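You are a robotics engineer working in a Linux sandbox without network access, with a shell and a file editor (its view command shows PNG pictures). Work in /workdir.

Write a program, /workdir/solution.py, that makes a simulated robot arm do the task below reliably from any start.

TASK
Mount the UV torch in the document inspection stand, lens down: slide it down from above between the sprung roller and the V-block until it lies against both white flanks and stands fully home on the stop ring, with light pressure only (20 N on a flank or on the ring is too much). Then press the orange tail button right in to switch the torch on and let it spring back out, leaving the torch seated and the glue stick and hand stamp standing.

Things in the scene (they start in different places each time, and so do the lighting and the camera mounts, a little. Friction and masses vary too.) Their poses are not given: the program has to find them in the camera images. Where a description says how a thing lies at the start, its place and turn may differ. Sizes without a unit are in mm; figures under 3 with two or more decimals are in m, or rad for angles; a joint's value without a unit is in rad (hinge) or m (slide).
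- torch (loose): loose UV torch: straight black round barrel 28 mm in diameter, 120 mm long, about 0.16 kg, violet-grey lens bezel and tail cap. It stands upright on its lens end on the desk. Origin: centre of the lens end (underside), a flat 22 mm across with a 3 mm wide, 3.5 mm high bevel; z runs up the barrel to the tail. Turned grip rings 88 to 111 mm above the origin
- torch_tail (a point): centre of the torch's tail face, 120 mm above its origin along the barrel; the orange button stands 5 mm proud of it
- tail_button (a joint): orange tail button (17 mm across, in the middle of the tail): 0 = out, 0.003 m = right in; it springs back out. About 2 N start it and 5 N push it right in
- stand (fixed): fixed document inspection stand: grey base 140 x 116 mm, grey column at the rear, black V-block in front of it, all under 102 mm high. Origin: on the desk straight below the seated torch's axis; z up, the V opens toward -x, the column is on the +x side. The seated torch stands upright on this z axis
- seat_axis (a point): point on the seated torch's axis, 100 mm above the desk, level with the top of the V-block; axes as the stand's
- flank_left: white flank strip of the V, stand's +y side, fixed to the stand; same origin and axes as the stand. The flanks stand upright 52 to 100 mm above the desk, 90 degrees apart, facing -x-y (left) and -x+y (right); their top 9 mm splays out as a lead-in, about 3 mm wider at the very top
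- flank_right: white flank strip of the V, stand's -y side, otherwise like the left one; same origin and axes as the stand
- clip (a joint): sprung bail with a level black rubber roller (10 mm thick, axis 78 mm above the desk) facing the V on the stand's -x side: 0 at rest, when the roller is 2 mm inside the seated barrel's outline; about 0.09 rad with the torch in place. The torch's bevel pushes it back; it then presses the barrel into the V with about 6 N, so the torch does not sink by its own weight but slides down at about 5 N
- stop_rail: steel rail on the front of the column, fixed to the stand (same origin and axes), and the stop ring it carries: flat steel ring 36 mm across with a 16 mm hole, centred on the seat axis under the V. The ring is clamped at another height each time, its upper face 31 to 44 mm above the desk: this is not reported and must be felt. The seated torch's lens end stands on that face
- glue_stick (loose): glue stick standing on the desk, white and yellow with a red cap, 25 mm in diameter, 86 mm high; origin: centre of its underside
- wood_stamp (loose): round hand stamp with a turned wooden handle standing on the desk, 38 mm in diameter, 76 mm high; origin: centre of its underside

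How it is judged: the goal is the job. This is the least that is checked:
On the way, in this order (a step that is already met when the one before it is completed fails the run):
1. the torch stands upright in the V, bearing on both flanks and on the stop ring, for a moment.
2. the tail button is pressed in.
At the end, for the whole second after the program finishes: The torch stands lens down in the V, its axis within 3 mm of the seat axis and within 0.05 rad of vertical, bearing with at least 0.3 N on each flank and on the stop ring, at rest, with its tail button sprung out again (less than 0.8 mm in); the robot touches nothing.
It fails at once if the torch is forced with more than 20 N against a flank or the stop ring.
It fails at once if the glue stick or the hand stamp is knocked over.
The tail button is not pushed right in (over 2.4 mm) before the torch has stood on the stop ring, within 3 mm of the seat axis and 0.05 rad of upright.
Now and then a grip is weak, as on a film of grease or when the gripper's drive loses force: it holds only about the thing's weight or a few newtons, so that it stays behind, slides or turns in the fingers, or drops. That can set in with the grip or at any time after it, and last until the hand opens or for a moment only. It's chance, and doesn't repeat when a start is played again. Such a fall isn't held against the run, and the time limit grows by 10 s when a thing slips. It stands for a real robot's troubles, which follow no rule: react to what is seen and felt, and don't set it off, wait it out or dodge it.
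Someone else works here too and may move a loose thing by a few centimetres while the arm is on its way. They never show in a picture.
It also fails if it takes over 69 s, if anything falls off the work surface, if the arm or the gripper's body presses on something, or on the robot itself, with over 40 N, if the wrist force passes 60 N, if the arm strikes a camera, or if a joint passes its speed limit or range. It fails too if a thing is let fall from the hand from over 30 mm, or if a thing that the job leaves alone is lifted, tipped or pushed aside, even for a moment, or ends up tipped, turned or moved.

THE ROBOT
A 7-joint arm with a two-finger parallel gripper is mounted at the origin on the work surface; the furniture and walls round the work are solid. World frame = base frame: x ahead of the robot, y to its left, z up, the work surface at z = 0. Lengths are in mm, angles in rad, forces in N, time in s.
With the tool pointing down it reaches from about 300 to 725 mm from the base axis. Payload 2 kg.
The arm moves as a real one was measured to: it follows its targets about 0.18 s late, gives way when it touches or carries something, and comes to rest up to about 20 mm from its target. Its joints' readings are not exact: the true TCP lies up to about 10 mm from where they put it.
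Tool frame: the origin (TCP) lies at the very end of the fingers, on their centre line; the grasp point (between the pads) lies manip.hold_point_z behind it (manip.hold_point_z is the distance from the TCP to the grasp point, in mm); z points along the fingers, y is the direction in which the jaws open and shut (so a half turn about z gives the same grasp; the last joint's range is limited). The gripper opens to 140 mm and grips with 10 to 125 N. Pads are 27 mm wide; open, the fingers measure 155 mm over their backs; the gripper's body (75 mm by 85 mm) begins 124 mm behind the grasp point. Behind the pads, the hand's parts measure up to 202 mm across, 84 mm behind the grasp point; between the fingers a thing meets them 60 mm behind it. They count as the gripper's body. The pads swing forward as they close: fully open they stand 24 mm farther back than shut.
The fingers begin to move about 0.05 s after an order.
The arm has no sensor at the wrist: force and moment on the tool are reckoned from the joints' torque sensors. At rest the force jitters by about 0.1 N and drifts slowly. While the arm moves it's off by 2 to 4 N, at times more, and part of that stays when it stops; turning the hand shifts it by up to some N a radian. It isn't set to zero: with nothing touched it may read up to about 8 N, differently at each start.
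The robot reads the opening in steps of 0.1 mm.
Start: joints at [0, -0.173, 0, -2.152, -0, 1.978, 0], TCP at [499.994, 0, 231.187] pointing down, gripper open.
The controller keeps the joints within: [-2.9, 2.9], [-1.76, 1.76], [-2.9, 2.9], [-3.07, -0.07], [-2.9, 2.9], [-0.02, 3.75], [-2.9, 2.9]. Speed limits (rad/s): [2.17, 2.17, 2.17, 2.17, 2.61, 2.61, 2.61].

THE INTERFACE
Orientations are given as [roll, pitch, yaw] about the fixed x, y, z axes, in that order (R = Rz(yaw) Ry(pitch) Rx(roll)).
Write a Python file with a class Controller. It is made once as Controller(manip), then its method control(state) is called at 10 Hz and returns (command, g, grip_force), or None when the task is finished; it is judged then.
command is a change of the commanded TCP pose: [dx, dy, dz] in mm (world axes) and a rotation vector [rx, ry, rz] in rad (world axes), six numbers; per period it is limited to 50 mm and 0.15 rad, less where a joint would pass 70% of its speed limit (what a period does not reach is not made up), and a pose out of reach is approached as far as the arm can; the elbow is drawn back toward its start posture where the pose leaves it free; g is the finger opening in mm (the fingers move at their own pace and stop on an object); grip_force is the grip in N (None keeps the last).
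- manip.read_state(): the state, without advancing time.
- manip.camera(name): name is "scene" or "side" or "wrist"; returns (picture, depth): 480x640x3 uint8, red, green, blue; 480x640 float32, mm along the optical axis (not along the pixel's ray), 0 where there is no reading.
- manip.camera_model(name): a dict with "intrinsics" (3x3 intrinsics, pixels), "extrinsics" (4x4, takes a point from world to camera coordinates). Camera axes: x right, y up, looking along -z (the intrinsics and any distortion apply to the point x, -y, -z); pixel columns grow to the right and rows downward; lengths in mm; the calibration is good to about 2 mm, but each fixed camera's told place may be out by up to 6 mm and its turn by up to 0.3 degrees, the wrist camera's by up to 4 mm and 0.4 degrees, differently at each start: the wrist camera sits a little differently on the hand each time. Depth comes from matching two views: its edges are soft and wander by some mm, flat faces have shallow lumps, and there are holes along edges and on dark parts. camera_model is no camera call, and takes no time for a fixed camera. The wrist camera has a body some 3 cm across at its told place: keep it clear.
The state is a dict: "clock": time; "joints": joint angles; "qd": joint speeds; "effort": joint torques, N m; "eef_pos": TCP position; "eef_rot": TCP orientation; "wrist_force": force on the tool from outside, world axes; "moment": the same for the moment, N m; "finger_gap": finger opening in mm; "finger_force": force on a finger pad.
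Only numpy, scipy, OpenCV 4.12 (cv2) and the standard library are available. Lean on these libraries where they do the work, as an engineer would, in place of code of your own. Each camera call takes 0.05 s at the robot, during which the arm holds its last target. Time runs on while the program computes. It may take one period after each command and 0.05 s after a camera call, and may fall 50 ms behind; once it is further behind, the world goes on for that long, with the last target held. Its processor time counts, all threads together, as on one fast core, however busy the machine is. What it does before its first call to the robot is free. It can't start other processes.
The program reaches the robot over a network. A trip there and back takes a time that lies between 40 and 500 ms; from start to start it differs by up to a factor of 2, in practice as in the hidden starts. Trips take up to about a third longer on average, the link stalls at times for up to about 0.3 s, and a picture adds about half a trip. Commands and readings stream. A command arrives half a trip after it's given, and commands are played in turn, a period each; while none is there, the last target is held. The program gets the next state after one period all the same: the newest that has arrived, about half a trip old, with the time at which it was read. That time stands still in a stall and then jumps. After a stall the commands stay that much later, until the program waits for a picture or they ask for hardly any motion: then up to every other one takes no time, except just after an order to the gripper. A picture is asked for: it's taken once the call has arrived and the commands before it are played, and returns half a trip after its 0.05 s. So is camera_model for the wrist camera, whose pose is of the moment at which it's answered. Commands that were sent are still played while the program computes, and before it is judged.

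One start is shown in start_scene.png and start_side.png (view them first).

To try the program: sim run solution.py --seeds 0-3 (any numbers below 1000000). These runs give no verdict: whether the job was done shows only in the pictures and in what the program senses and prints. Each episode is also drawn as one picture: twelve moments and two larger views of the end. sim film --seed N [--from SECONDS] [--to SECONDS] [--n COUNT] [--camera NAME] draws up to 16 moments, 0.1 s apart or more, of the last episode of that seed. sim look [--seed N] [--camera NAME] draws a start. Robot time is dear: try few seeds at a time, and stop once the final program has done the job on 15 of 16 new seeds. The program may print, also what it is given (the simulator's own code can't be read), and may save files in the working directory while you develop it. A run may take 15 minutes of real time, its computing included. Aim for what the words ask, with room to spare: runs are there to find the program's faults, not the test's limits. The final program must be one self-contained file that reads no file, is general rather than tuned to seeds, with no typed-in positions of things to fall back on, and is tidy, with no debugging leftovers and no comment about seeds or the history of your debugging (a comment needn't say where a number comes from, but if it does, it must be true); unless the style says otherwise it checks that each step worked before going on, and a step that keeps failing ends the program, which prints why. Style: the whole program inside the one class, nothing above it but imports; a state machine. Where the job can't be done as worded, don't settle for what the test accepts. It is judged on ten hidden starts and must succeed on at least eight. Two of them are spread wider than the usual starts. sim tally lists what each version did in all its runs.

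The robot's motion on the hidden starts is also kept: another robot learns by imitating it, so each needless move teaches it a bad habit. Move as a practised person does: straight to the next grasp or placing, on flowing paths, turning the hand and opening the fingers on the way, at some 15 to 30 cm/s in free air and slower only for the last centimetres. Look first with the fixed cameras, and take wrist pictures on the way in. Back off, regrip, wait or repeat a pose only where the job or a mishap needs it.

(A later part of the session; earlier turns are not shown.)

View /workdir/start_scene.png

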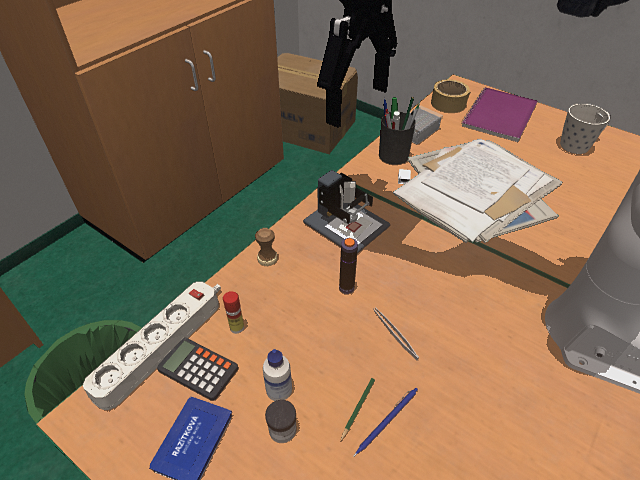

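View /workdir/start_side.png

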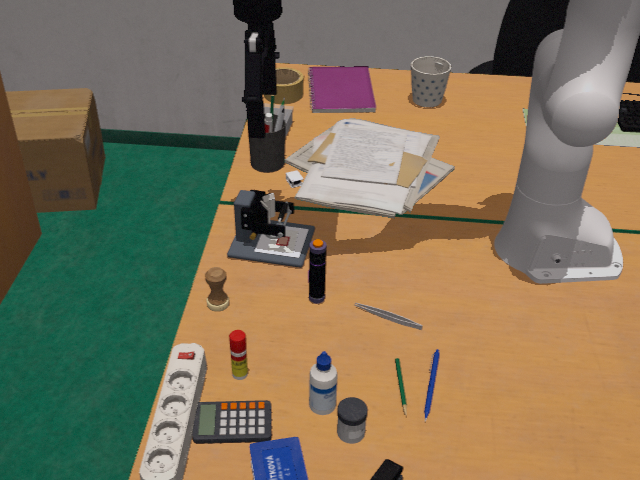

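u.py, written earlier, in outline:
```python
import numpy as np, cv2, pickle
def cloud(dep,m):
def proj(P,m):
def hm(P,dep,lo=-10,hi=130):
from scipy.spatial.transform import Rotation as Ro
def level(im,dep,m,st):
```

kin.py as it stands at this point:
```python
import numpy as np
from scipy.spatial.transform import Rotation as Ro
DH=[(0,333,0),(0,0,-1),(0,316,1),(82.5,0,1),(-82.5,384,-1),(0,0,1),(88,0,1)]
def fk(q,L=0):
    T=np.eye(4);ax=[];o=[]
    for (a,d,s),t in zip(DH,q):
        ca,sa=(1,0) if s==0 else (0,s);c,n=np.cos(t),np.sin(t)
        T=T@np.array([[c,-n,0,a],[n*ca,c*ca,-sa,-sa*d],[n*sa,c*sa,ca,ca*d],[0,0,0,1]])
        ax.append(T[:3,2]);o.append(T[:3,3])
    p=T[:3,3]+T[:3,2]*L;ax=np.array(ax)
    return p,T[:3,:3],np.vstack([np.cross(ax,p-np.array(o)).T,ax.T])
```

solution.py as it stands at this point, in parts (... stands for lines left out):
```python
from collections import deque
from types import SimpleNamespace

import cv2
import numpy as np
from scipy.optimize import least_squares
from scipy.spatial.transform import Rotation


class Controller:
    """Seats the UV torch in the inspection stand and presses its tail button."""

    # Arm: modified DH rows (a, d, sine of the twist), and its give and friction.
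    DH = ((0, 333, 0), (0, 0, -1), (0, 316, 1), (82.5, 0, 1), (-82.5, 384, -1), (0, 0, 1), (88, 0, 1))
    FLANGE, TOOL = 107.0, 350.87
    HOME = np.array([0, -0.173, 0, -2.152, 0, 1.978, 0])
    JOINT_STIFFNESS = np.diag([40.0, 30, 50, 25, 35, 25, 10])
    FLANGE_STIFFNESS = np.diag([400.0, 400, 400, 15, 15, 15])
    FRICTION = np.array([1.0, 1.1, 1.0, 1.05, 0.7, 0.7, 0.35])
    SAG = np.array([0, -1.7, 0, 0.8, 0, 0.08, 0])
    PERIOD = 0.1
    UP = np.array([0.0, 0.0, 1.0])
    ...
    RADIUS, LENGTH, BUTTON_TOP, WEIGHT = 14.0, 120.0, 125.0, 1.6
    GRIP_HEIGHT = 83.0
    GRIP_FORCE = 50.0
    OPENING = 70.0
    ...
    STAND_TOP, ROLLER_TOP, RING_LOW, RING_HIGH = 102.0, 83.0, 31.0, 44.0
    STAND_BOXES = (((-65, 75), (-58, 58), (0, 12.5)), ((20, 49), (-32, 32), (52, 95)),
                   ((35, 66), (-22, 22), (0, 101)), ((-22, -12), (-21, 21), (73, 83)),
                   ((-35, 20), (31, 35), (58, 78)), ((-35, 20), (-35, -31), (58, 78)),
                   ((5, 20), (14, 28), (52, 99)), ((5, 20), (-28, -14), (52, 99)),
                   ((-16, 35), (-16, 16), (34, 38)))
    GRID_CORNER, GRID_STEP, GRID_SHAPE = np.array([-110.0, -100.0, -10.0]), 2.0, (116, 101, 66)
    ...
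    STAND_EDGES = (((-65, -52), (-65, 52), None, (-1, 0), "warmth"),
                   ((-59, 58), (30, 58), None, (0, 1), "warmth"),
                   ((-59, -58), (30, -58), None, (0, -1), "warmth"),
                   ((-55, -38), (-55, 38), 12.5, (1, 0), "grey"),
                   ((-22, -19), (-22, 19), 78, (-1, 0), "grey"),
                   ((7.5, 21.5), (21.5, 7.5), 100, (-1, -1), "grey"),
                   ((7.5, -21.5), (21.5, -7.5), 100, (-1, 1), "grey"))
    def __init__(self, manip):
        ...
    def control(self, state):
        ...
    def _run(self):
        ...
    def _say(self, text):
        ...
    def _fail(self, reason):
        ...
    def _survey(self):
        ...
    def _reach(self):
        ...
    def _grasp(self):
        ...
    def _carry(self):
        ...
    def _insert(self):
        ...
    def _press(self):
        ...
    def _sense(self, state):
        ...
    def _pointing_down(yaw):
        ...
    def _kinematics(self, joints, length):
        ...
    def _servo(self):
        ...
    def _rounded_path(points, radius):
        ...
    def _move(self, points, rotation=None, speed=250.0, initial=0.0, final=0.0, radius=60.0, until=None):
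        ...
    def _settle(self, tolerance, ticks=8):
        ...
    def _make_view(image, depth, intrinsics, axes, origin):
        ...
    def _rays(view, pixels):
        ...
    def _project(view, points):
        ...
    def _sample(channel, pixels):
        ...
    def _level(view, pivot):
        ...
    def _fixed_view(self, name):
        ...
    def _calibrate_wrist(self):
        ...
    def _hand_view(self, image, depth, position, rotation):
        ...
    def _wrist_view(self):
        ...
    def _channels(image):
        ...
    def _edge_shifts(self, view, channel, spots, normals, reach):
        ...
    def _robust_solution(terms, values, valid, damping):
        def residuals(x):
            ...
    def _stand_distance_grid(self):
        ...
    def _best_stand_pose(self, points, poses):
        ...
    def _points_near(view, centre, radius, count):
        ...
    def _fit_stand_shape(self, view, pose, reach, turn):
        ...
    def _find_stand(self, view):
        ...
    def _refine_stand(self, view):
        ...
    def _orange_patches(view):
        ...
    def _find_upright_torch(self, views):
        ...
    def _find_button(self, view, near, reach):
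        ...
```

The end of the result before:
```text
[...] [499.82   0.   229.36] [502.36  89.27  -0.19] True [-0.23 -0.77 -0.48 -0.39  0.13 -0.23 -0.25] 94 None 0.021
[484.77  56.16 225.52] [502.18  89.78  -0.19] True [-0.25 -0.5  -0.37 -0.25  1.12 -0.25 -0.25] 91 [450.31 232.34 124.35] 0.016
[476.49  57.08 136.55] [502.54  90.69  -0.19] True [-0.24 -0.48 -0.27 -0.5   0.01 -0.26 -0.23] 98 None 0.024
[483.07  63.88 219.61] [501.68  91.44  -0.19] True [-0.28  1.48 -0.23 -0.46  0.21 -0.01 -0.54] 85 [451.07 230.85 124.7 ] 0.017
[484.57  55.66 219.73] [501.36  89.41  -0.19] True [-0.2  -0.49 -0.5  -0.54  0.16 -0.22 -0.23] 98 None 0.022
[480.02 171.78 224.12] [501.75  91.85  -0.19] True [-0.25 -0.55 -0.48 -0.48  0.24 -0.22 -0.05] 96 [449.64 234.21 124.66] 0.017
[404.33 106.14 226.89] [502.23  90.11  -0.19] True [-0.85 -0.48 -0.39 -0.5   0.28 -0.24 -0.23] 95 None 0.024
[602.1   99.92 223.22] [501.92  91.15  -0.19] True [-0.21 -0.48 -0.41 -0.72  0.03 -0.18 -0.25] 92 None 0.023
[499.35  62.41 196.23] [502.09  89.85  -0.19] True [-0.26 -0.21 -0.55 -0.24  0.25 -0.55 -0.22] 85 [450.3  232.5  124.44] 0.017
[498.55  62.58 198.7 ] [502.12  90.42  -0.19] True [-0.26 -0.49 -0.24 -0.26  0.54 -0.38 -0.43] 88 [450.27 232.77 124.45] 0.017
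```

```bash
cd /workdir; cat > devtail.py <<'E'

import pickle, os, time
Base = Controller
class Dev(Base):
    def __init__(s, manip):
        super().__init__(manip); s.log=[]; s.pics=[]; s.name=''; s.t0=None
    def _say(s,t):
        s.name=t[:10]; super()._say(t)
    def _hand_view(s,image,depth,p,r):
        v,h=super()._hand_view(image,depth,p,r)
        s.pics.append(dict(t=s.state['clock'],name=s.name,image=image,depth=depth,axes=v.axes,origin=v.origin,K=s.mount.intrinsics,pos=v.hand_pos,rot=v.hand_rot,stand=s.stand,h=h,held=s.held,button=s.button,gap=s.state['finger_gap']))
        return v,h
    def _fixed_view(s,name):
        v=super()._fixed_view(name)
        s.pics.append(dict(t=s.state['clock'],name=name,image=v.image,depth=v.depth,axes=v.axes,origin=v.origin,K=s.manip.camera_model(name)['intrinsics']))
        return v
    def hook(s,out): return out
    def control(s,st):
        t=time.process_time()
        try: out=super().control(st)
        except Exception:
            import traceback; print(traceback.format_exc()); out=None
        s.log.append(dict(st=s.state,name=s.name,goal=s.goal_pos.copy(),grot=s.goal_rot,pos=s.pos,rot=s.rot,sent=s.sent_pos,trim=s.trim.copy(),cpu=time.process_time()-t,stand=s.stand,held=s.held))
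        if out is None:
            n=len([f for f in os.listdir('runs')]); pickle.dump((s.log,s.pics),open('runs/%d.pkl'%n,'wb')); print('saved',n)
            return None
        return s.hook(out)
E
cat > mk.sh <<'E'
#!/bin/bash
# usage: mk.sh [hookfile]
sed 's/^class Controller:/class Controller:/' solution.py > dev.py; cat devtail.py >> dev.py; [ -n "$1" ] && cat $1 >> dev.py; echo "Controller = Dev" >> dev.py
E
chmod +x mk.sh; mkdir -p runs
cat > show.py <<'E'
import sys
from u import *
np.set_printoptions(precision=1,suppress=True,linewidth=200,formatter={'float':lambda x:'%6.1f'%x})
log,pics=pickle.load(open(f'runs/{sys.argv[1]}.pkl','rb'))
a,b=(float(x) for x in sys.argv[2:4]) if len(sys.argv)>3 else (0,1e3)
for l in log:
    s=l['st']
    if a<=s['clock']<=b: print('%5.2f %-7s'%(s['clock'],l['name'][:7]),l['pos'],'e',l['pos']-l['goal'],'r',(l['rot']*l['grot'].inv()).as_rotvec()*100,'F',s['wrist_force'],'%5.1f %4.1f'%(s['finger_gap'],s['finger_force']),'%.2f'%l['cpu'] if l['cpu']>.04 else '')
w=[p for p in pics if 'pos' in p and a<=p['t']<=b][-8:]
ims=[(255*(p['image'][...,::-1]/255.)**.7).astype(np.uint8) for p in w]
while len(ims)%3: ims.append(ims[0]*0)
if ims: cv2.imwrite('m.png',np.vstack([np.hstack(ims[i:i+3]) for i in range(0,len(ims),3)]))
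E
./mk.sh; sim run dev.py --seeds 0; python3 show.py 0
```

View /workdir/m.png

```text
seed 0: ran (16.62 s, 0.2 s of it while the program computed)
  peaks (forces smoothed over 0.04 s; joint_speed as a share of its limit): {'wrist_N': 9.58, 'joint_speed': 0.25}
  printed:
      0.0 s  survey
      0.7 s  reach
      4.3 s  grasp
      4.9 s  carry
      7.6 s  insert
     11.2 s  press
    saved 0
seed 0 drawn, picture: /workdir/pics/film_6_0.png
1 run
 0.72 reach   [ 499.8   -0.0  226.6] e [   0.8   -3.1    0.3] r [   0.0    0.0    0.0] F [   1.8    1.9   -3.3] 140.0  0.0 0.21
 1.03 reach   [ 499.8   -0.0  226.6] e [   3.2  -12.2    1.3] r [   0.1    0.1   -0.0] F [   2.0    1.9   -3.3] 140.0  0.0 
 1.12 reach   [ 499.8   -0.0  226.6] e [   7.3  -27.4    3.0] r [   0.2    0.2   -0.0] F [   2.1    1.9   -3.5] 137.7  0.0 
 1.22 reach   [ 499.8    0.1  226.6] e [  13.0  -48.6    5.4] r [   0.3    0.3    0.0] F [   2.3    1.7   -3.7] 113.5  0.0 
 1.32 reach   [ 499.4    2.3  226.3] e [  19.1  -71.1    7.8] r [   0.4    0.6    0.4] F [   1.7    0.7   -2.7]  86.5  0.0 
 1.42 reach   [ 497.4    9.2  225.3] e [  23.7  -88.8    9.5] r [   0.4    0.9    0.6] F [   1.6    1.7   -4.4]  70.2  0.0 
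 1.51 reach   [ 494.7   22.3  223.9] e [  27.6 -100.5   10.8] r [   0.5    1.1    0.7] F [   2.3    1.0   -3.9]  70.0  0.0 
 1.62 reach   [ 490.1   45.0  221.8] e [  29.5 -102.4   11.5] r [   0.6    1.0    0.7] F [   2.8    0.7   -3.6]  70.0  0.0 
 1.72 reach   [ 484.0   70.7  219.5] e [  30.0 -101.4   11.9] r [   0.7    0.9    0.8] F [   2.0    2.0   -4.6]  70.0  0.0 
 1.83 reach   [ 475.6  102.0  216.6] e [  27.0  -90.6   11.7] r [   0.5    0.7    1.0] F [   1.6    2.5   -3.7]  70.0  0.0 
 1.93 reach   [ 468.6  125.1  214.3] e [  24.4  -83.7   14.1] r [   0.4    0.6    1.1] F [   2.6    2.5   -4.8]  70.0  0.0 
 2.01 reach   [ 462.5  144.7  212.3] e [  21.7  -77.0   19.4] r [   0.3    0.5    1.1] F [   0.5    2.3   -4.5]  70.0  0.0 
 2.12 reach   [ 454.0  171.2  209.7] e [  15.8  -60.3   26.8] r [   0.2    0.2    1.1] F [   0.7    2.4   -5.7]  70.0  0.0 
 2.23 reach   [ 446.8  191.4  207.9] e [  10.2  -46.3   37.7] r [   0.1   -0.3    1.1] F [  -0.2    2.4   -4.1]  70.0  0.0 
 2.32 reach   [ 441.2  207.1  205.5] e [   5.3  -33.3   48.3] r [   0.1   -0.7    1.1] F [   1.1    2.7   -3.1]  70.0  0.0 
 2.42 reach   [ 436.9  222.1  199.5] e [   1.1  -18.5   49.5] r [   0.3   -1.0    1.1] F [   0.6    2.4   -3.1]  70.0  0.0 
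 2.77 reach   [ 433.5  242.5  157.7] e [  -6.4    3.6   12.3] r [  -0.6   -0.0    0.9] F [   1.4    3.0   -4.9]  70.0  0.0 
 2.85 reach   [ 433.2  242.5  149.8] e [ -11.2    5.5   15.2] r [  -1.0    0.3    0.9] F [   1.0    1.5   -4.7]  70.0  0.0 
 2.98 reach   [ 433.2  242.4  145.8] e [ -14.0    6.7   25.0] r [  -1.1    0.7    0.9] F [   2.2    2.7   -4.0]  70.0  0.0 
 3.07 reach   [ 435.1  242.0  146.0] e [ -13.6    6.9   39.4] r [  -0.9    0.3    0.7] F [   3.1    3.5   -4.0]  70.0  0.0 
 3.17 reach   [ 440.2  238.7  144.4] e [  -9.0    3.9   50.8] r [  -0.3   -0.4   -0.2] F [   1.3    2.4   -3.0]  70.0  0.0 
 3.27 reach   [ 445.6  234.0  137.4] e [  -3.8   -0.8   51.9] r [  -0.0   -1.0   -0.5] F [   1.0    2.6   -1.2]  70.0  0.0 
 3.36 reach   [ 449.1  230.6  127.3] e [  -0.3   -4.2   44.6] r [   0.0   -1.2   -0.6] F [   0.2    1.0   -2.9]  70.0  0.0 
 3.47 reach   [ 451.0  228.4  111.8] e [   1.6   -6.3   29.1] r [  -0.1   -0.9   -0.5] F [  -0.0    3.6   -2.4]  70.0  0.0 
 3.57 reach   [ 451.4  228.4   98.2] e [   2.1   -6.4   15.4] r [  -0.2   -0.6    0.0] F [   0.8    2.0   -4.1]  70.0  0.0 
 3.67 reach   [ 450.6  229.6   87.3] e [   1.3   -5.2    4.6] r [  -0.2   -0.2    0.6] F [   1.1    2.1   -4.6]  70.0  0.0 
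 3.77 reach   [ 449.1  232.2   80.9] e [  -0.3   -2.6   -1.9] r [  -0.3    0.1    0.9] F [   1.5    1.6   -4.8]  70.0  0.0 
 3.87 reach   [ 447.7  234.9   79.4] e [  -1.7    0.1   -3.4] r [  -0.3    0.2    1.0] F [   1.0    1.5   -4.3]  70.0  0.0 
 3.98 reach   [ 446.4  237.7   79.4] e [  -3.0    2.9   -3.4] r [  -0.3    0.2    1.1] F [   0.7    2.2   -3.8]  70.0  0.0 
 4.05 reach   [ 445.9  238.9   79.5] e [  -3.5    4.1   -3.3] r [  -0.3    0.2    1.2] F [   0.5    3.3   -4.0]  70.0  0.0 
 4.17 reach   [ 446.9  239.4   80.3] e [  -2.5    4.6   -2.5] r [  -0.2   -0.0    1.1] F [   0.6    3.5   -4.1]  70.0  0.0 
 4.52 grasp   [ 453.4  232.9   84.3] e [   4.0   -1.9    1.5] r [  -0.6   -0.7   -0.6] F [   1.2    2.0   -4.1]  70.0  0.0 
 4.62 grasp   [ 453.7  232.0   84.9] e [   4.3   -2.7    2.2] r [  -0.6   -0.7   -0.7] F [   0.7    2.3   -4.1]  70.0  0.0 
 4.70 grasp   [ 453.7  232.1   85.2] e [   4.3   -2.7    2.4] r [  -0.6   -0.7   -0.7] F [   0.7    2.5   -4.1]  67.7  0.0 
 4.80 grasp   [ 453.4  232.8   85.3] e [   4.0   -2.0    2.5] r [  -0.6   -0.7   -0.6] F [   0.6    2.2   -4.5]  43.5  0.0 
 4.92 carry   [ 452.2  235.1   85.5] e [   2.8    0.3   -0.4] r [  -0.2   -0.6   -0.2] F [   1.8    2.5   -5.1]  25.9 48.8 
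 5.02 carry   [ 451.1  236.7   85.4] e [   1.7    1.9   -9.9] r [  -0.2   -0.5    0.1] F [   0.7    1.8   -3.8]  25.9 49.1 
 5.10 carry   [ 450.7  237.6   85.4] e [   1.3    2.8  -25.5] r [  -0.2   -0.5    0.3] F [   1.1    1.3   -2.6]  25.9 49.1 
 5.22 carry   [ 450.4  238.1   85.6] e [   1.0    3.3  -47.2] r [  -0.2   -0.6    0.3] F [   0.5    1.4   -5.4]  25.9 48.8 
 5.32 carry   [ 450.6  238.0   87.0] e [   1.2    3.2  -71.0] r [  -0.1   -0.7    0.2] F [   1.5    2.3   -7.4]  25.9 48.8 
 5.42 carry   [ 449.6  236.0   92.9] e [   0.2    1.2  -86.1] r [  -0.4   -0.3    0.1] F [   0.4    2.0   -7.4]  25.9 48.8 
 5.51 carry   [ 449.6  233.9  105.2] e [  -0.6    1.1  -90.0] r [  -0.7    0.2   -0.1] F [   1.4    1.9   -8.6]  25.9 48.8 
 5.62 carry   [ 450.8  232.4  128.2] e [  -1.5    5.2  -79.6] r [  -1.0    0.4   -0.3] F [   0.3    2.3   -6.9]  25.9 48.8 
 5.69 carry   [ 451.8  232.0  147.6] e [  -4.1   14.0  -69.1] r [  -1.0    0.2   -0.3] F [   1.3    1.2   -6.6]  25.9 48.8 
 5.81 carry   [ 452.4  232.0  177.3] e [  -8.5   27.1  -44.3] r [  -0.8   -0.3   -0.4] F [   0.9    4.1   -5.8]  25.9 48.9 
 5.91 carry   [ 452.5  230.3  197.8] e [ -14.8   42.0  -24.9] r [  -0.5   -0.8   -0.3] F [   1.0    2.3   -4.3]  25.9 48.9 
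 5.99 carry   [ 453.4  226.2  210.4] e [ -22.2   59.7  -12.4] r [  -0.4   -1.0   -0.3] F [   1.0    4.3   -4.4]  25.9 48.9 
 6.10 carry   [ 456.2  217.3  220.8] e [ -28.6   74.6   -2.0] r [  -0.2   -1.1   -0.2] F [   0.7    4.9   -6.1]  25.9 48.9 
 6.22 carry   [ 461.0  204.6  225.8] e [ -32.5   84.8    3.4] r [   0.1   -0.9   -0.1] F [   2.0    2.0   -5.0]  25.9 48.9 
 6.31 carry   [ 466.2  191.6  226.5] e [ -34.0   89.1    7.2] r [   0.4   -0.8   -0.1] F [   0.4    4.8   -4.8]  25.9 48.9 
 6.41 carry   [ 473.6  172.6  226.5] e [ -30.7   80.4   13.2] r [   0.7   -0.6   -0.0] F [   0.7    3.3   -5.2]  25.9 48.8 
 6.51 carry   [ 481.9  147.7  226.4] e [ -23.8   59.4   20.6] r [   0.6   -0.6   -0.0] F [   0.6    3.1   -5.2]  25.9 48.8 
 6.61 carry   [ 489.1  121.7  226.1] e [ -16.8   33.7   23.4] r [   0.5   -0.5   -0.2] F [   1.2    2.0   -5.2]  25.9 48.8 
 6.71 carry   [ 494.8  100.7  224.1] e [ -11.0   12.7   21.3] r [   0.5   -0.4   -0.4] F [   2.3    2.3   -5.0]  25.9 48.8 
 6.81 carry   [ 500.6   88.0  219.2] e [  -5.2    0.0   16.5] r [   0.6   -0.6   -0.5] F [   0.2    1.5   -5.0]  25.9 48.8 
 6.91 carry   [ 504.2   83.1  211.6] e [  -1.7   -4.9    8.9] r [   0.5   -0.6   -0.5] F [   1.1    2.4   -3.8]  25.9 48.8 
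 7.02 carry   [ 505.2   82.9  204.2] e [  -0.7   -5.1    1.5] r [   0.3   -0.2   -0.4] F [   0.9    2.2   -6.4]  25.9 48.8 
 7.12 carry   [ 505.2   83.5  200.9] e [  -0.6   -4.5   -1.8] r [   0.2    0.1   -0.3] F [   0.8    2.9   -5.3]  25.9 48.8 
 7.22 carry   [ 505.0   85.1  200.4] e [  -0.9   -2.9   -2.3] r [   0.1    0.2    0.1] F [   1.3    3.2   -4.9]  25.9 48.8 
 7.56 insert  [ 505.6   93.0  202.5] e [  -0.6    4.5    3.2] r [   0.9   -0.2    1.3] F [   2.4    2.7   -5.6]  25.9 48.9 
 7.66 insert  [ 506.3   93.5  203.3] e [  -0.3    4.3   10.5] r [   0.9   -0.3    1.3] F [   2.7    2.8   -6.0]  25.9 48.9 
 7.76 insert  [ 506.6   93.4  203.6] e [  -0.3    3.9   17.2] r [   0.9   -0.4    1.3] F [   2.9    3.1   -6.2]  25.9 48.9 
 7.84 insert  [ 506.6   93.1  203.6] e [  -0.4    3.3   23.7] r [   0.9   -0.4    1.2] F [   2.7    3.3   -5.9]  25.9 48.9 
 7.95 insert  [ 506.5   91.3  202.4] e [  -0.6    1.5   28.7] r [   0.6   -0.2    0.9] F [   2.0    3.1   -5.1]  25.9 48.9 
 8.06 insert  [ 506.6   89.4  197.7] e [  -0.5   -0.4   28.0] r [   0.3   -0.2    0.7] F [   2.6    3.1   -4.4]  25.9 48.9 
 8.16 insert  [ 507.1   88.3  190.6] e [   0.0   -1.6   24.9] r [   0.2   -0.3    0.6] F [   1.9    2.5   -5.0]  25.9 48.9 
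 8.24 insert  [ 507.2   87.8  184.0] e [   0.1   -2.1   22.4] r [   0.2   -0.2    0.6] F [   0.5    1.5   -4.3]  25.9 48.9 
 8.35 insert  [ 506.7   88.1  176.3] e [  -0.4   -1.8   18.7] r [   0.1   -0.0    0.7] F [  -0.3    3.1   -2.7]  25.9 49.2 
 8.46 insert  [ 505.8   90.3  171.7] e [  -1.2    0.4   18.1] r [  -0.0    0.1    0.9] F [   1.1    2.4   -4.2]  25.9 48.9 
 8.55 insert  [ 505.6   90.7  167.9] e [  -1.4    0.9   18.4] r [  -0.0    0.0    1.0] F [   1.2    3.1   -4.7]  25.9 48.9 
 8.66 insert  [ 505.9   90.4  163.5] e [  -1.1    0.6   17.9] r [  -0.0   -0.1    0.9] F [   0.4    1.1   -1.9]  25.9 49.3 
 8.75 insert  [ 506.5   90.1  162.6] e [  -0.6    0.3   21.1] r [  -0.0   -0.2    0.8] F [  -0.8    3.1    0.6]  25.9 49.4 
 8.86 insert  [ 506.6   90.1  162.4] e [  -0.5    0.3   24.8] r [  -0.0   -0.2    0.8] F [  -1.0    3.3    2.3]  25.9 49.5 
 8.96 insert  [ 506.3   90.1  160.7] e [  -0.8    0.3   27.0] r [  -0.0   -0.3    0.9] F [  -1.3    2.6   -0.1]  25.9 49.3 
 9.29 insert  [ 505.9   90.5  142.0] e [  -1.1    0.7   10.7] r [  -0.1   -0.7    0.9] F [   1.0    3.3   -1.8]  25.9 49.2 
 9.40 insert  [ 506.0   90.6  138.2] e [  -1.0    0.8    9.5] r [  -0.1   -0.5    0.9] F [   0.9    3.9   -3.2]  25.9 49.1 
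 9.45 insert  [ 506.1   90.7  137.4] e [  -1.0    0.8   11.2] r [  -0.1   -0.5    0.9] F [   0.4    3.8   -3.0]  25.9 49.2 
 9.57 insert  [ 506.0   90.7  137.0] e [  -1.0    0.8   13.2] r [  -0.1   -0.4    0.9] F [   0.8    3.2   -3.1]  25.9 49.1 
 9.70 insert  [ 506.1   90.6  136.4] e [  -0.9    0.7   15.1] r [   0.1   -0.3    0.6] F [   0.5    2.3   -2.8]  25.9 49.1 
 9.80 insert  [ 506.2   90.6  134.9] e [  -0.9    0.7   16.2] r [   0.2   -0.3    0.4] F [   0.6    2.3   -2.1]  25.9 49.1 
 9.90 insert  [ 506.2   90.6  132.4] e [  -0.9    0.8   15.9] r [   0.2   -0.2    0.4] F [   0.3    2.6   -1.2]  25.9 49.1 
 9.99 insert  [ 506.1   90.7  129.7] e [  -0.9    0.9   15.6] r [   0.2   -0.3    0.5] F [  -0.1    1.6   -1.6]  25.9 49.1 
10.10 insert  [ 506.3   90.9  127.0] e [  -0.7    1.1   13.5] r [   0.2   -0.3    0.5] F [  -0.5    3.5    4.6]  25.9 49.5 
10.20 insert  [ 506.4   90.9  127.1] e [  -0.7    1.1   14.2] r [   0.2   -0.3    0.5] F [  -1.5    3.4    4.3]  25.9 49.6 
10.29 insert  [ 506.3   90.9  127.1] e [  -0.7    1.1   14.7] r [   0.2   -0.3    0.5] F [  -1.3    3.2    4.5]  25.9 49.6 
10.38 insert  [ 506.3   90.9  127.1] e [  -0.7    1.1   15.2] r [   0.1   -0.3    0.5] F [  -1.4    3.2    4.8]  25.9 49.6 
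10.49 insert  [ 506.3   90.9  127.1] e [  -0.7    1.1   15.6] r [   0.1   -0.3    0.5] F [  -1.6    3.2    5.2]  25.9 49.6 
10.59 insert  [ 506.3   90.9  127.0] e [  -0.5    0.8   12.2] r [   0.1   -0.3    0.5] F [  -1.6    3.3    5.8]  25.9 49.6 
10.68 insert  [ 506.3   90.9  127.0] e [  -0.2    0.2    4.3] r [   0.1   -0.3    0.5] F [  -1.8    3.3    6.1]  25.9 49.6 
10.79 insert  [ 506.4   90.9  127.0] e [   0.0    0.0    1.0] r [   0.1   -0.4    0.5] F [  -1.9    3.2    6.4]  25.9 49.7 
10.90 insert  [ 506.3   90.9  127.0] e [  -0.0    0.0    1.0] r [   0.1   -0.4    0.5] F [  -1.9    3.2    6.6]  25.9 49.7 
10.99 insert  [ 506.4   91.0  127.1] e [   0.0    0.1    1.0] r [   0.1   -0.4    0.5] F [  -1.4    2.8    4.7]  25.9 49.7 
11.10 insert  [ 506.4   91.0  127.0] e [   0.0    0.1    1.0] r [   0.1   -0.4    0.5] F [   0.8    2.4   -3.3]  29.9  0.0 
11.19 press   [ 506.2   90.9  126.5] e [  -0.1   -0.0   -2.5] r [   0.1   -0.3    0.5] F [   0.9    2.3   -3.3]  45.8  0.0 
11.28 press   [ 506.2   90.6  126.4] e [  -0.1   -0.3  -11.6] r [   0.1   -0.2    0.5] F [   0.5    2.1   -3.5]  46.0  0.0 
11.39 press   [ 506.4   90.5  126.5] e [   0.1   -0.4  -25.8] r [   0.1   -0.3    0.4] F [   0.3    2.3   -3.5]  46.0  0.0 
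11.49 press   [ 506.9   90.5  127.0] e [   0.7   -0.4  -39.6] r [   0.1   -0.4    0.4] F [   0.1    2.4   -4.3]  46.0  0.0 
11.57 press   [ 507.5   90.7  128.1] e [   1.3   -0.2  -47.5] r [   0.1   -0.4    0.4] F [   0.6    2.7   -4.9]  46.0  0.0 
11.69 press   [ 507.8   91.0  134.3] e [   1.6    0.1  -44.2] r [  -0.0    0.1    0.5] F [   1.5    2.0   -5.0]  46.0  0.0 
12.03 press   [ 508.5   92.0  177.8] e [   2.3    1.1   -0.7] r [   0.1   -0.1    0.5] F [   1.3    1.7   -4.4]  46.0  0.0 
12.13 press   [ 508.1   91.9  183.2] e [   1.8    1.0    4.6] r [   0.1   -0.4    0.5] F [   1.2    2.4   -3.6]  46.0  0.0 
12.22 press   [ 507.8   91.9  184.0] e [   1.6    1.0    5.5] r [   0.2   -0.5    0.5] F [   1.5    2.6   -4.5]  43.6  0.0 
12.33 press   [ 507.6   91.6  183.8] e [   1.4    0.7    7.8] r [   0.1   -0.4    0.5] F [   1.1    3.2   -3.8]  15.4  0.0 
12.43 press   [ 506.4   90.9  182.5] e [   0.2   -0.0    9.0] r [   0.1   -0.1    0.4] F [   1.4    3.0   -4.3]   0.1  0.0 
12.53 press   [ 504.7   90.0  180.7] e [  -1.5   -0.9    9.6] r [   0.0    0.2    0.3] F [   2.3    3.1   -4.0]   0.0  0.0 
12.62 press   [ 504.1   89.6  179.4] e [  -2.1   -1.3   10.9] r [   0.0    0.3    0.2] F [   2.2    3.0   -3.5]   0.0  0.0 
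12.72 press   [ 504.1   89.5  177.6] e [  -2.1   -1.4   11.6] r [   0.0    0.1    0.2] F [   2.1    3.1   -3.7]   0.0  0.0 
12.83 press   [ 504.1   89.8  174.8] e [  -2.2   -1.1   11.3] r [   0.1   -0.0    0.3] F [   2.7    2.9   -3.1]   0.0  0.0 
12.93 press   [ 504.0   90.2  172.1] e [  -2.2   -0.7   11.1] r [   0.1   -0.1    0.4] F [   1.9    2.0   -3.0]   0.0  0.0 
13.03 press   [ 504.0   90.5  169.6] e [  -2.3   -0.4   11.1] r [   0.1   -0.1    0.4] F [   2.0    1.6   -3.0]   0.0  0.0 
13.13 press   [ 504.0   90.7  167.0] e [  -2.2   -0.2   10.5] r [   0.1   -0.1    0.5] F [   1.3    2.0   -0.4]   0.0  1.4 
13.22 press   [ 504.1   90.7  166.6] e [  -2.2   -0.2   11.8] r [   0.1   -0.1    0.5] F [   0.9    2.2    0.4]   0.0  1.6 
13.31 press   [ 504.1   90.7  166.2] e [  -2.1   -0.2   13.1] r [   0.1   -0.1    0.5] F [   0.3    1.8    0.6]   0.0  1.8 
13.42 press   [ 504.1   90.7  165.3] e [  -2.1   -0.2   13.5] r [   0.1   -0.2    0.5] F [  -0.9    2.7    1.7]   0.0  2.2 
13.53 press   [ 504.3   90.7  164.8] e [  -2.0   -0.2   10.3] r [   0.1   -0.3    0.5] F [  -2.2    2.9    5.1]   0.0  4.1 
13.63 press   [ 504.3   90.7  164.8] e [  -2.0   -0.2    2.3] r [   0.1   -0.4    0.5] F [  -2.0    2.6    5.0]   0.0  4.0 
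13.71 press   [ 504.3   90.7  164.8] e [  -1.9   -0.2  -10.8] r [   0.1   -0.4    0.5] F [  -2.2    2.5    5.5]   0.0  4.2 
13.83 press   [ 504.3   90.7  164.8] e [  -1.9   -0.2  -25.0] r [   0.1   -0.4    0.5] F [  -2.3    2.6    5.7]   0.0  4.4 
13.93 press   [ 504.5   90.7  164.9] e [  -1.7   -0.2  -37.9] r [   0.1   -0.4    0.5] F [  -2.1    2.3    2.2]   0.0  2.7 
14.03 press   [ 505.3   90.8  166.4] e [  -0.9   -0.1  -44.4] r [   0.1   -0.5    0.5] F [  -1.7    2.8   -1.2]   0.0  1.8 
14.12 press   [ 505.9   90.7  171.8] e [  -0.4   -0.2  -41.7] r [   0.1   -0.3    0.4] F [   0.8    2.8   -4.9]   0.0  0.0 
14.23 press   [ 507.1   90.6  184.6] e [   0.9   -0.3  -29.0] r [  -0.0   -0.1    0.3] F [  -0.1    2.6   -4.4]   0.0  0.0 
14.32 press   [ 507.8   90.6  197.2] e [   1.6   -0.3  -16.3] r [  -0.0   -0.1    0.3] F [   1.3    2.1   -4.6]   0.0  0.0 
14.43 press   [ 508.3   90.7  209.3] e [   2.1   -0.2   -4.2] r [   0.0   -0.5    0.2] F [   1.2    1.4   -3.3]   0.0  0.0 
14.53 press   [ 508.3   90.9  216.3] e [   2.1   -0.0    2.8] r [   0.1   -0.8    0.3] F [   1.2    2.1   -2.8]   0.0  0.0 
14.63 press   [ 507.9   91.0  218.1] e [   1.7    0.1    4.6] r [   0.1   -0.9    0.3] F [   0.8    1.5   -4.5]   0.0  0.0 
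14.73 press   [ 507.6   91.1  218.0] e [   1.3    0.2    4.5] r [   0.1   -0.9    0.3] F [   1.1    2.0   -5.1]   0.0  0.0 
14.82 press   [ 507.4   91.1  218.0] e [   1.2    0.2    4.5] r [   0.1   -0.8    0.3] F [   1.1    1.9   -4.9]   0.0  0.0 
14.93 press   [ 507.4   91.0  217.8] e [   1.1    0.1    4.2] r [   0.1   -0.8    0.3] F [   1.3    1.8   -4.9]   0.0  0.0 
15.28 press   [ 505.7   90.1  213.3] e [  -0.5   -0.8   -0.3] r [   0.1   -0.3    0.2] F [   0.9    1.6   -3.3]   0.0  0.0
```

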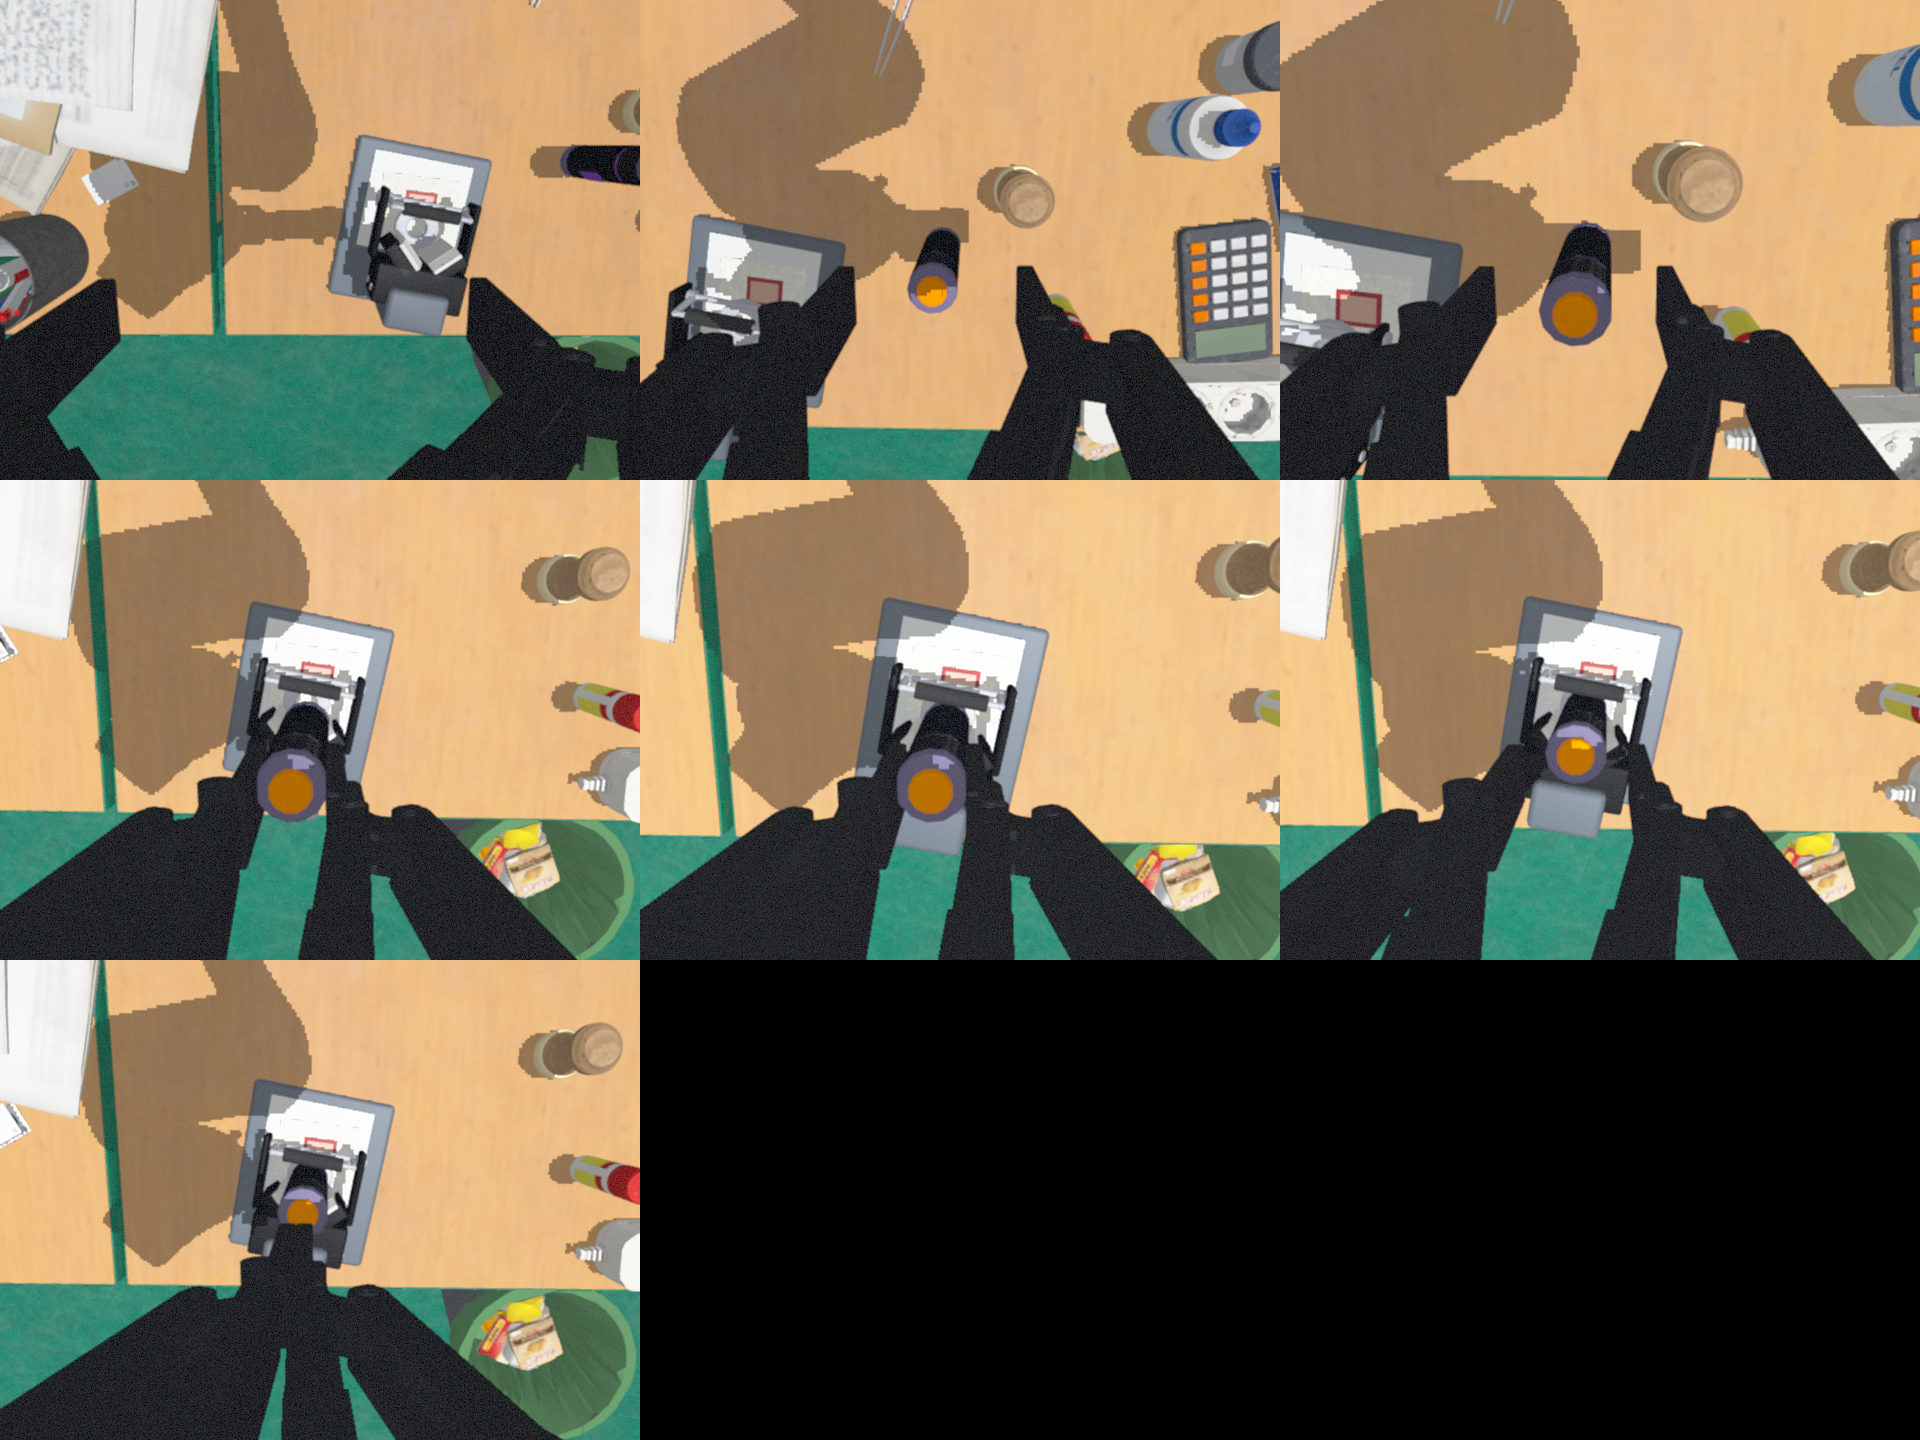

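```bash
cd /workdir; which gcc cc; cat > arm.py <<'E'
import numpy as np
from kin import *
HOME=np.array([0,-.173,0,-2.152,0,1.978,0])
MS=[4.97,.647,3.229,3.588,1.226,1.667,.736,1.2]
CM=[(.004,.002,-.048),(-.003,-.029,.003),(.028,.039,-.067),(-.053,.104,.027),(-.012,.041,-.038),(.06,-.014,-.01),(.01,-.004,.062),(0,0,.19)]
IN=[.01,.02,.03,.025,.025,.004,.008,.004]
def mass(q):
    T=np.eye(4);ax=[];o=[];M=np.zeros((7,7));Ts=[]
    for (a,d,s),t in zip(DH,q):
        ca,sa=(1,0) if s==0 else (0,s);c,n=np.cos(t),np.sin(t)
        T=T@np.array([[c,-n,0,a/1e3],[n*ca,c*ca,-sa,-sa*d/1e3],[n*sa,c*sa,ca,ca*d/1e3],[0,0,0,1]]);Ts.append(T)
        ax.append(T[:3,2]);o.append(T[:3,3])
    ax=np.array(ax);o=np.array(o)
    for i in range(8):
        k=min(i,6);p=Ts[k][:3,:3]@CM[i]+o[k];m=(np.arange(7)<=k)[:,None]
        Jv=np.cross(ax,p-o)*m;Jw=ax*m;M+=MS[i]*Jv@Jv.T+IN[i]*Jw@Jw.T
    return M
def ik(q,p,R,pull=.02):
    for _ in range(4):
        P,Rm,J=fk(q,350.87);e=np.r_[p-P,Ro.from_matrix(R@Rm.T).as_rotvec()];Jp=np.linalg.pinv(J)
        q=q+Jp@e+pull*(np.eye(7)-Jp@J)@(HOME-q)
    return q
Kq=np.diag([40,30,50,25,35,25,10.]);Dq=np.diag([4,6,5,5,3,2,1.])
def mats(q):
    J=fk(q,107)[2];J[:3]/=1e3
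    return mass(q),J[:3].T@J[:3],J[3:].T@J[3:]
# params: fric7 visc7 bias7 kx kr dx dr arm
P0=np.r_[1.1,1.25,1.1,1.15,.8,.8,.4, [1.]*7, 0,1.7,0,-.8,0,-.08,0, 400,15,37,2,.1]
def step(P,q,v,qd,m,dt,ext=0):
    M,A,B=m; e=lambda i:P[:,i,None,None]
    K=Kq+e(21)*A+e(22)*B;D=Dq+e(23)*A+e(24)*B+P[:,7:14,None]*np.eye(7)
    M=M+e(25)*np.eye(7)
    fr=P[:,:7]/np.maximum(abs(v),2e-3)
    rhs=(M@v[...,None])[...,0]+dt*((K@(qd-q)[...,None])[...,0]+P[:,14:21]+ext)
    for _ in range(2):
        v=np.linalg.solve(M+dt*(D+fr[...,None]*np.eye(7)),rhs[...,None])[...,0]
        fr=P[:,:7]/np.maximum(abs(v),3e-4)
    return q+dt*v,v
E
cat > fit2.py <<'E'
from u import *
from arm import *
np.set_printoptions(precision=2,suppress=True,linewidth=190)
sets=[]
log,_=pickle.load(open('data/ex1.pkl','rb'))
sets.append([(log[i][0],log[i+1][1],Ro.from_rotvec(log[i+1][2]).as_matrix(),log[i][0]['clock']) for i in range(len(log)-1)][:215])
L,_=pickle.load(open('runs/0.pkl','rb'))
from solution import Controller
pre=[]
for S in sets:
    t=np.array([s[3] for s in S]); 
    # command issue times: smooth the clock
    tc=t.copy()
    for i in range(1,len(t)): tc[i]=max(t[i],tc[i-1]+.1) if t[i]-tc[i-1]<.3 else t[i]
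    for i in range(len(t)):
        if i+1<len(t) and t[i+1]-t[i]>.3: tc[i]=t[i+1]-.1
    q=HOME.copy();Q=[]
    for s in S: q=ik(q,s[1],s[2]);Q.append(q)
    pre.append((t,tc,np.array(Q),np.array([s[0]['joints'] for s in S]),[mats(s[0]['joints']) for s in S],[fk(s[0]['joints'],350.87)[2] for s in S]))
def roll(P,ramp):
    out=[]
    for t,tc,Q,Qm,Ms,Js in pre:
        dt=.01;q=np.tile(Qm[0],(len(P),1));v=q*0;k=0
        tt=np.c_[tc,tc+ramp].ravel();QQ=np.stack([np.vstack([HOME,Q[:-1]]),Q],1).reshape(-1,7);tt=np.maximum.accumulate(tt)
        T=np.arange(0,t[-1]+dt,dt);QD=np.stack([np.interp(T[:,None]-P[:,26],tt,QQ[:,j]) for j in range(7)],-1)
        for i,x in enumerate(T):
            while k<len(t) and t[k]<=x+1e-9:
                out.append((q+v*(t[k]-x)-Qm[k])@Js[k].T*[1,1,1,300,300,100]);k+=1
            q,v=step(P,q,v,QD[i],Ms[min(k,len(t)-1)],dt)
    return np.array(out).transpose(1,0,2)
from scipy.optimize import least_squares
X0=np.r_[P0,.13];sc=np.r_[[.3]*7,[1.5]*7,[.3]*7,100,4,10,1,.1,.05]
for ramp in (.099,):
    f=lambda x:np.r_[roll((X0+x*sc)[None],ramp).ravel(),2*x]
    def jac(x):
        r=roll(X0+(x+np.vstack([0*x,.05*np.eye(len(x))]))*sc,ramp).reshape(len(x)+1,-1);return np.vstack([(r[1:]-r[0]).T/.05,2*np.eye(len(x))])
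    s=least_squares(f,0*X0,jac,loss='soft_l1',max_nfev=14);X=X0+s.x*sc
    r=roll(X[None],ramp)[0];print(ramp,X,np.median(abs(r),0),r.std(0));np.save('P.npy',X)
E
time OMP_NUM_THREADS=1 python3 fit2.py
```

```text
0.099 [  0.98   1.01  -0.02   1.03   0.9    0.96   0.7   -1.18   1.41   2.06   0.05   3.92  -0.25   0.2    2.67   1.63  -3.01  -1.04  -0.32  -0.09  -0.12 386.78  20.82  38.92   2.75   0.06   0.19] [0.4  0.74 0.33 1.55 0.5  0.4 ] [1.04 1.29 0.75 1.84 0.71 0.52]
which: no gcc in (/usr/local/sbin:/usr/local/bin:/usr/sbin:/usr/bin:/sbin:/bin)
which: no cc in (/usr/local/sbin:/usr/local/bin:/usr/sbin:/usr/bin:/sbin:/bin)

real	0m4.718s
user	0m4.640s
sys	0m0.072s
```

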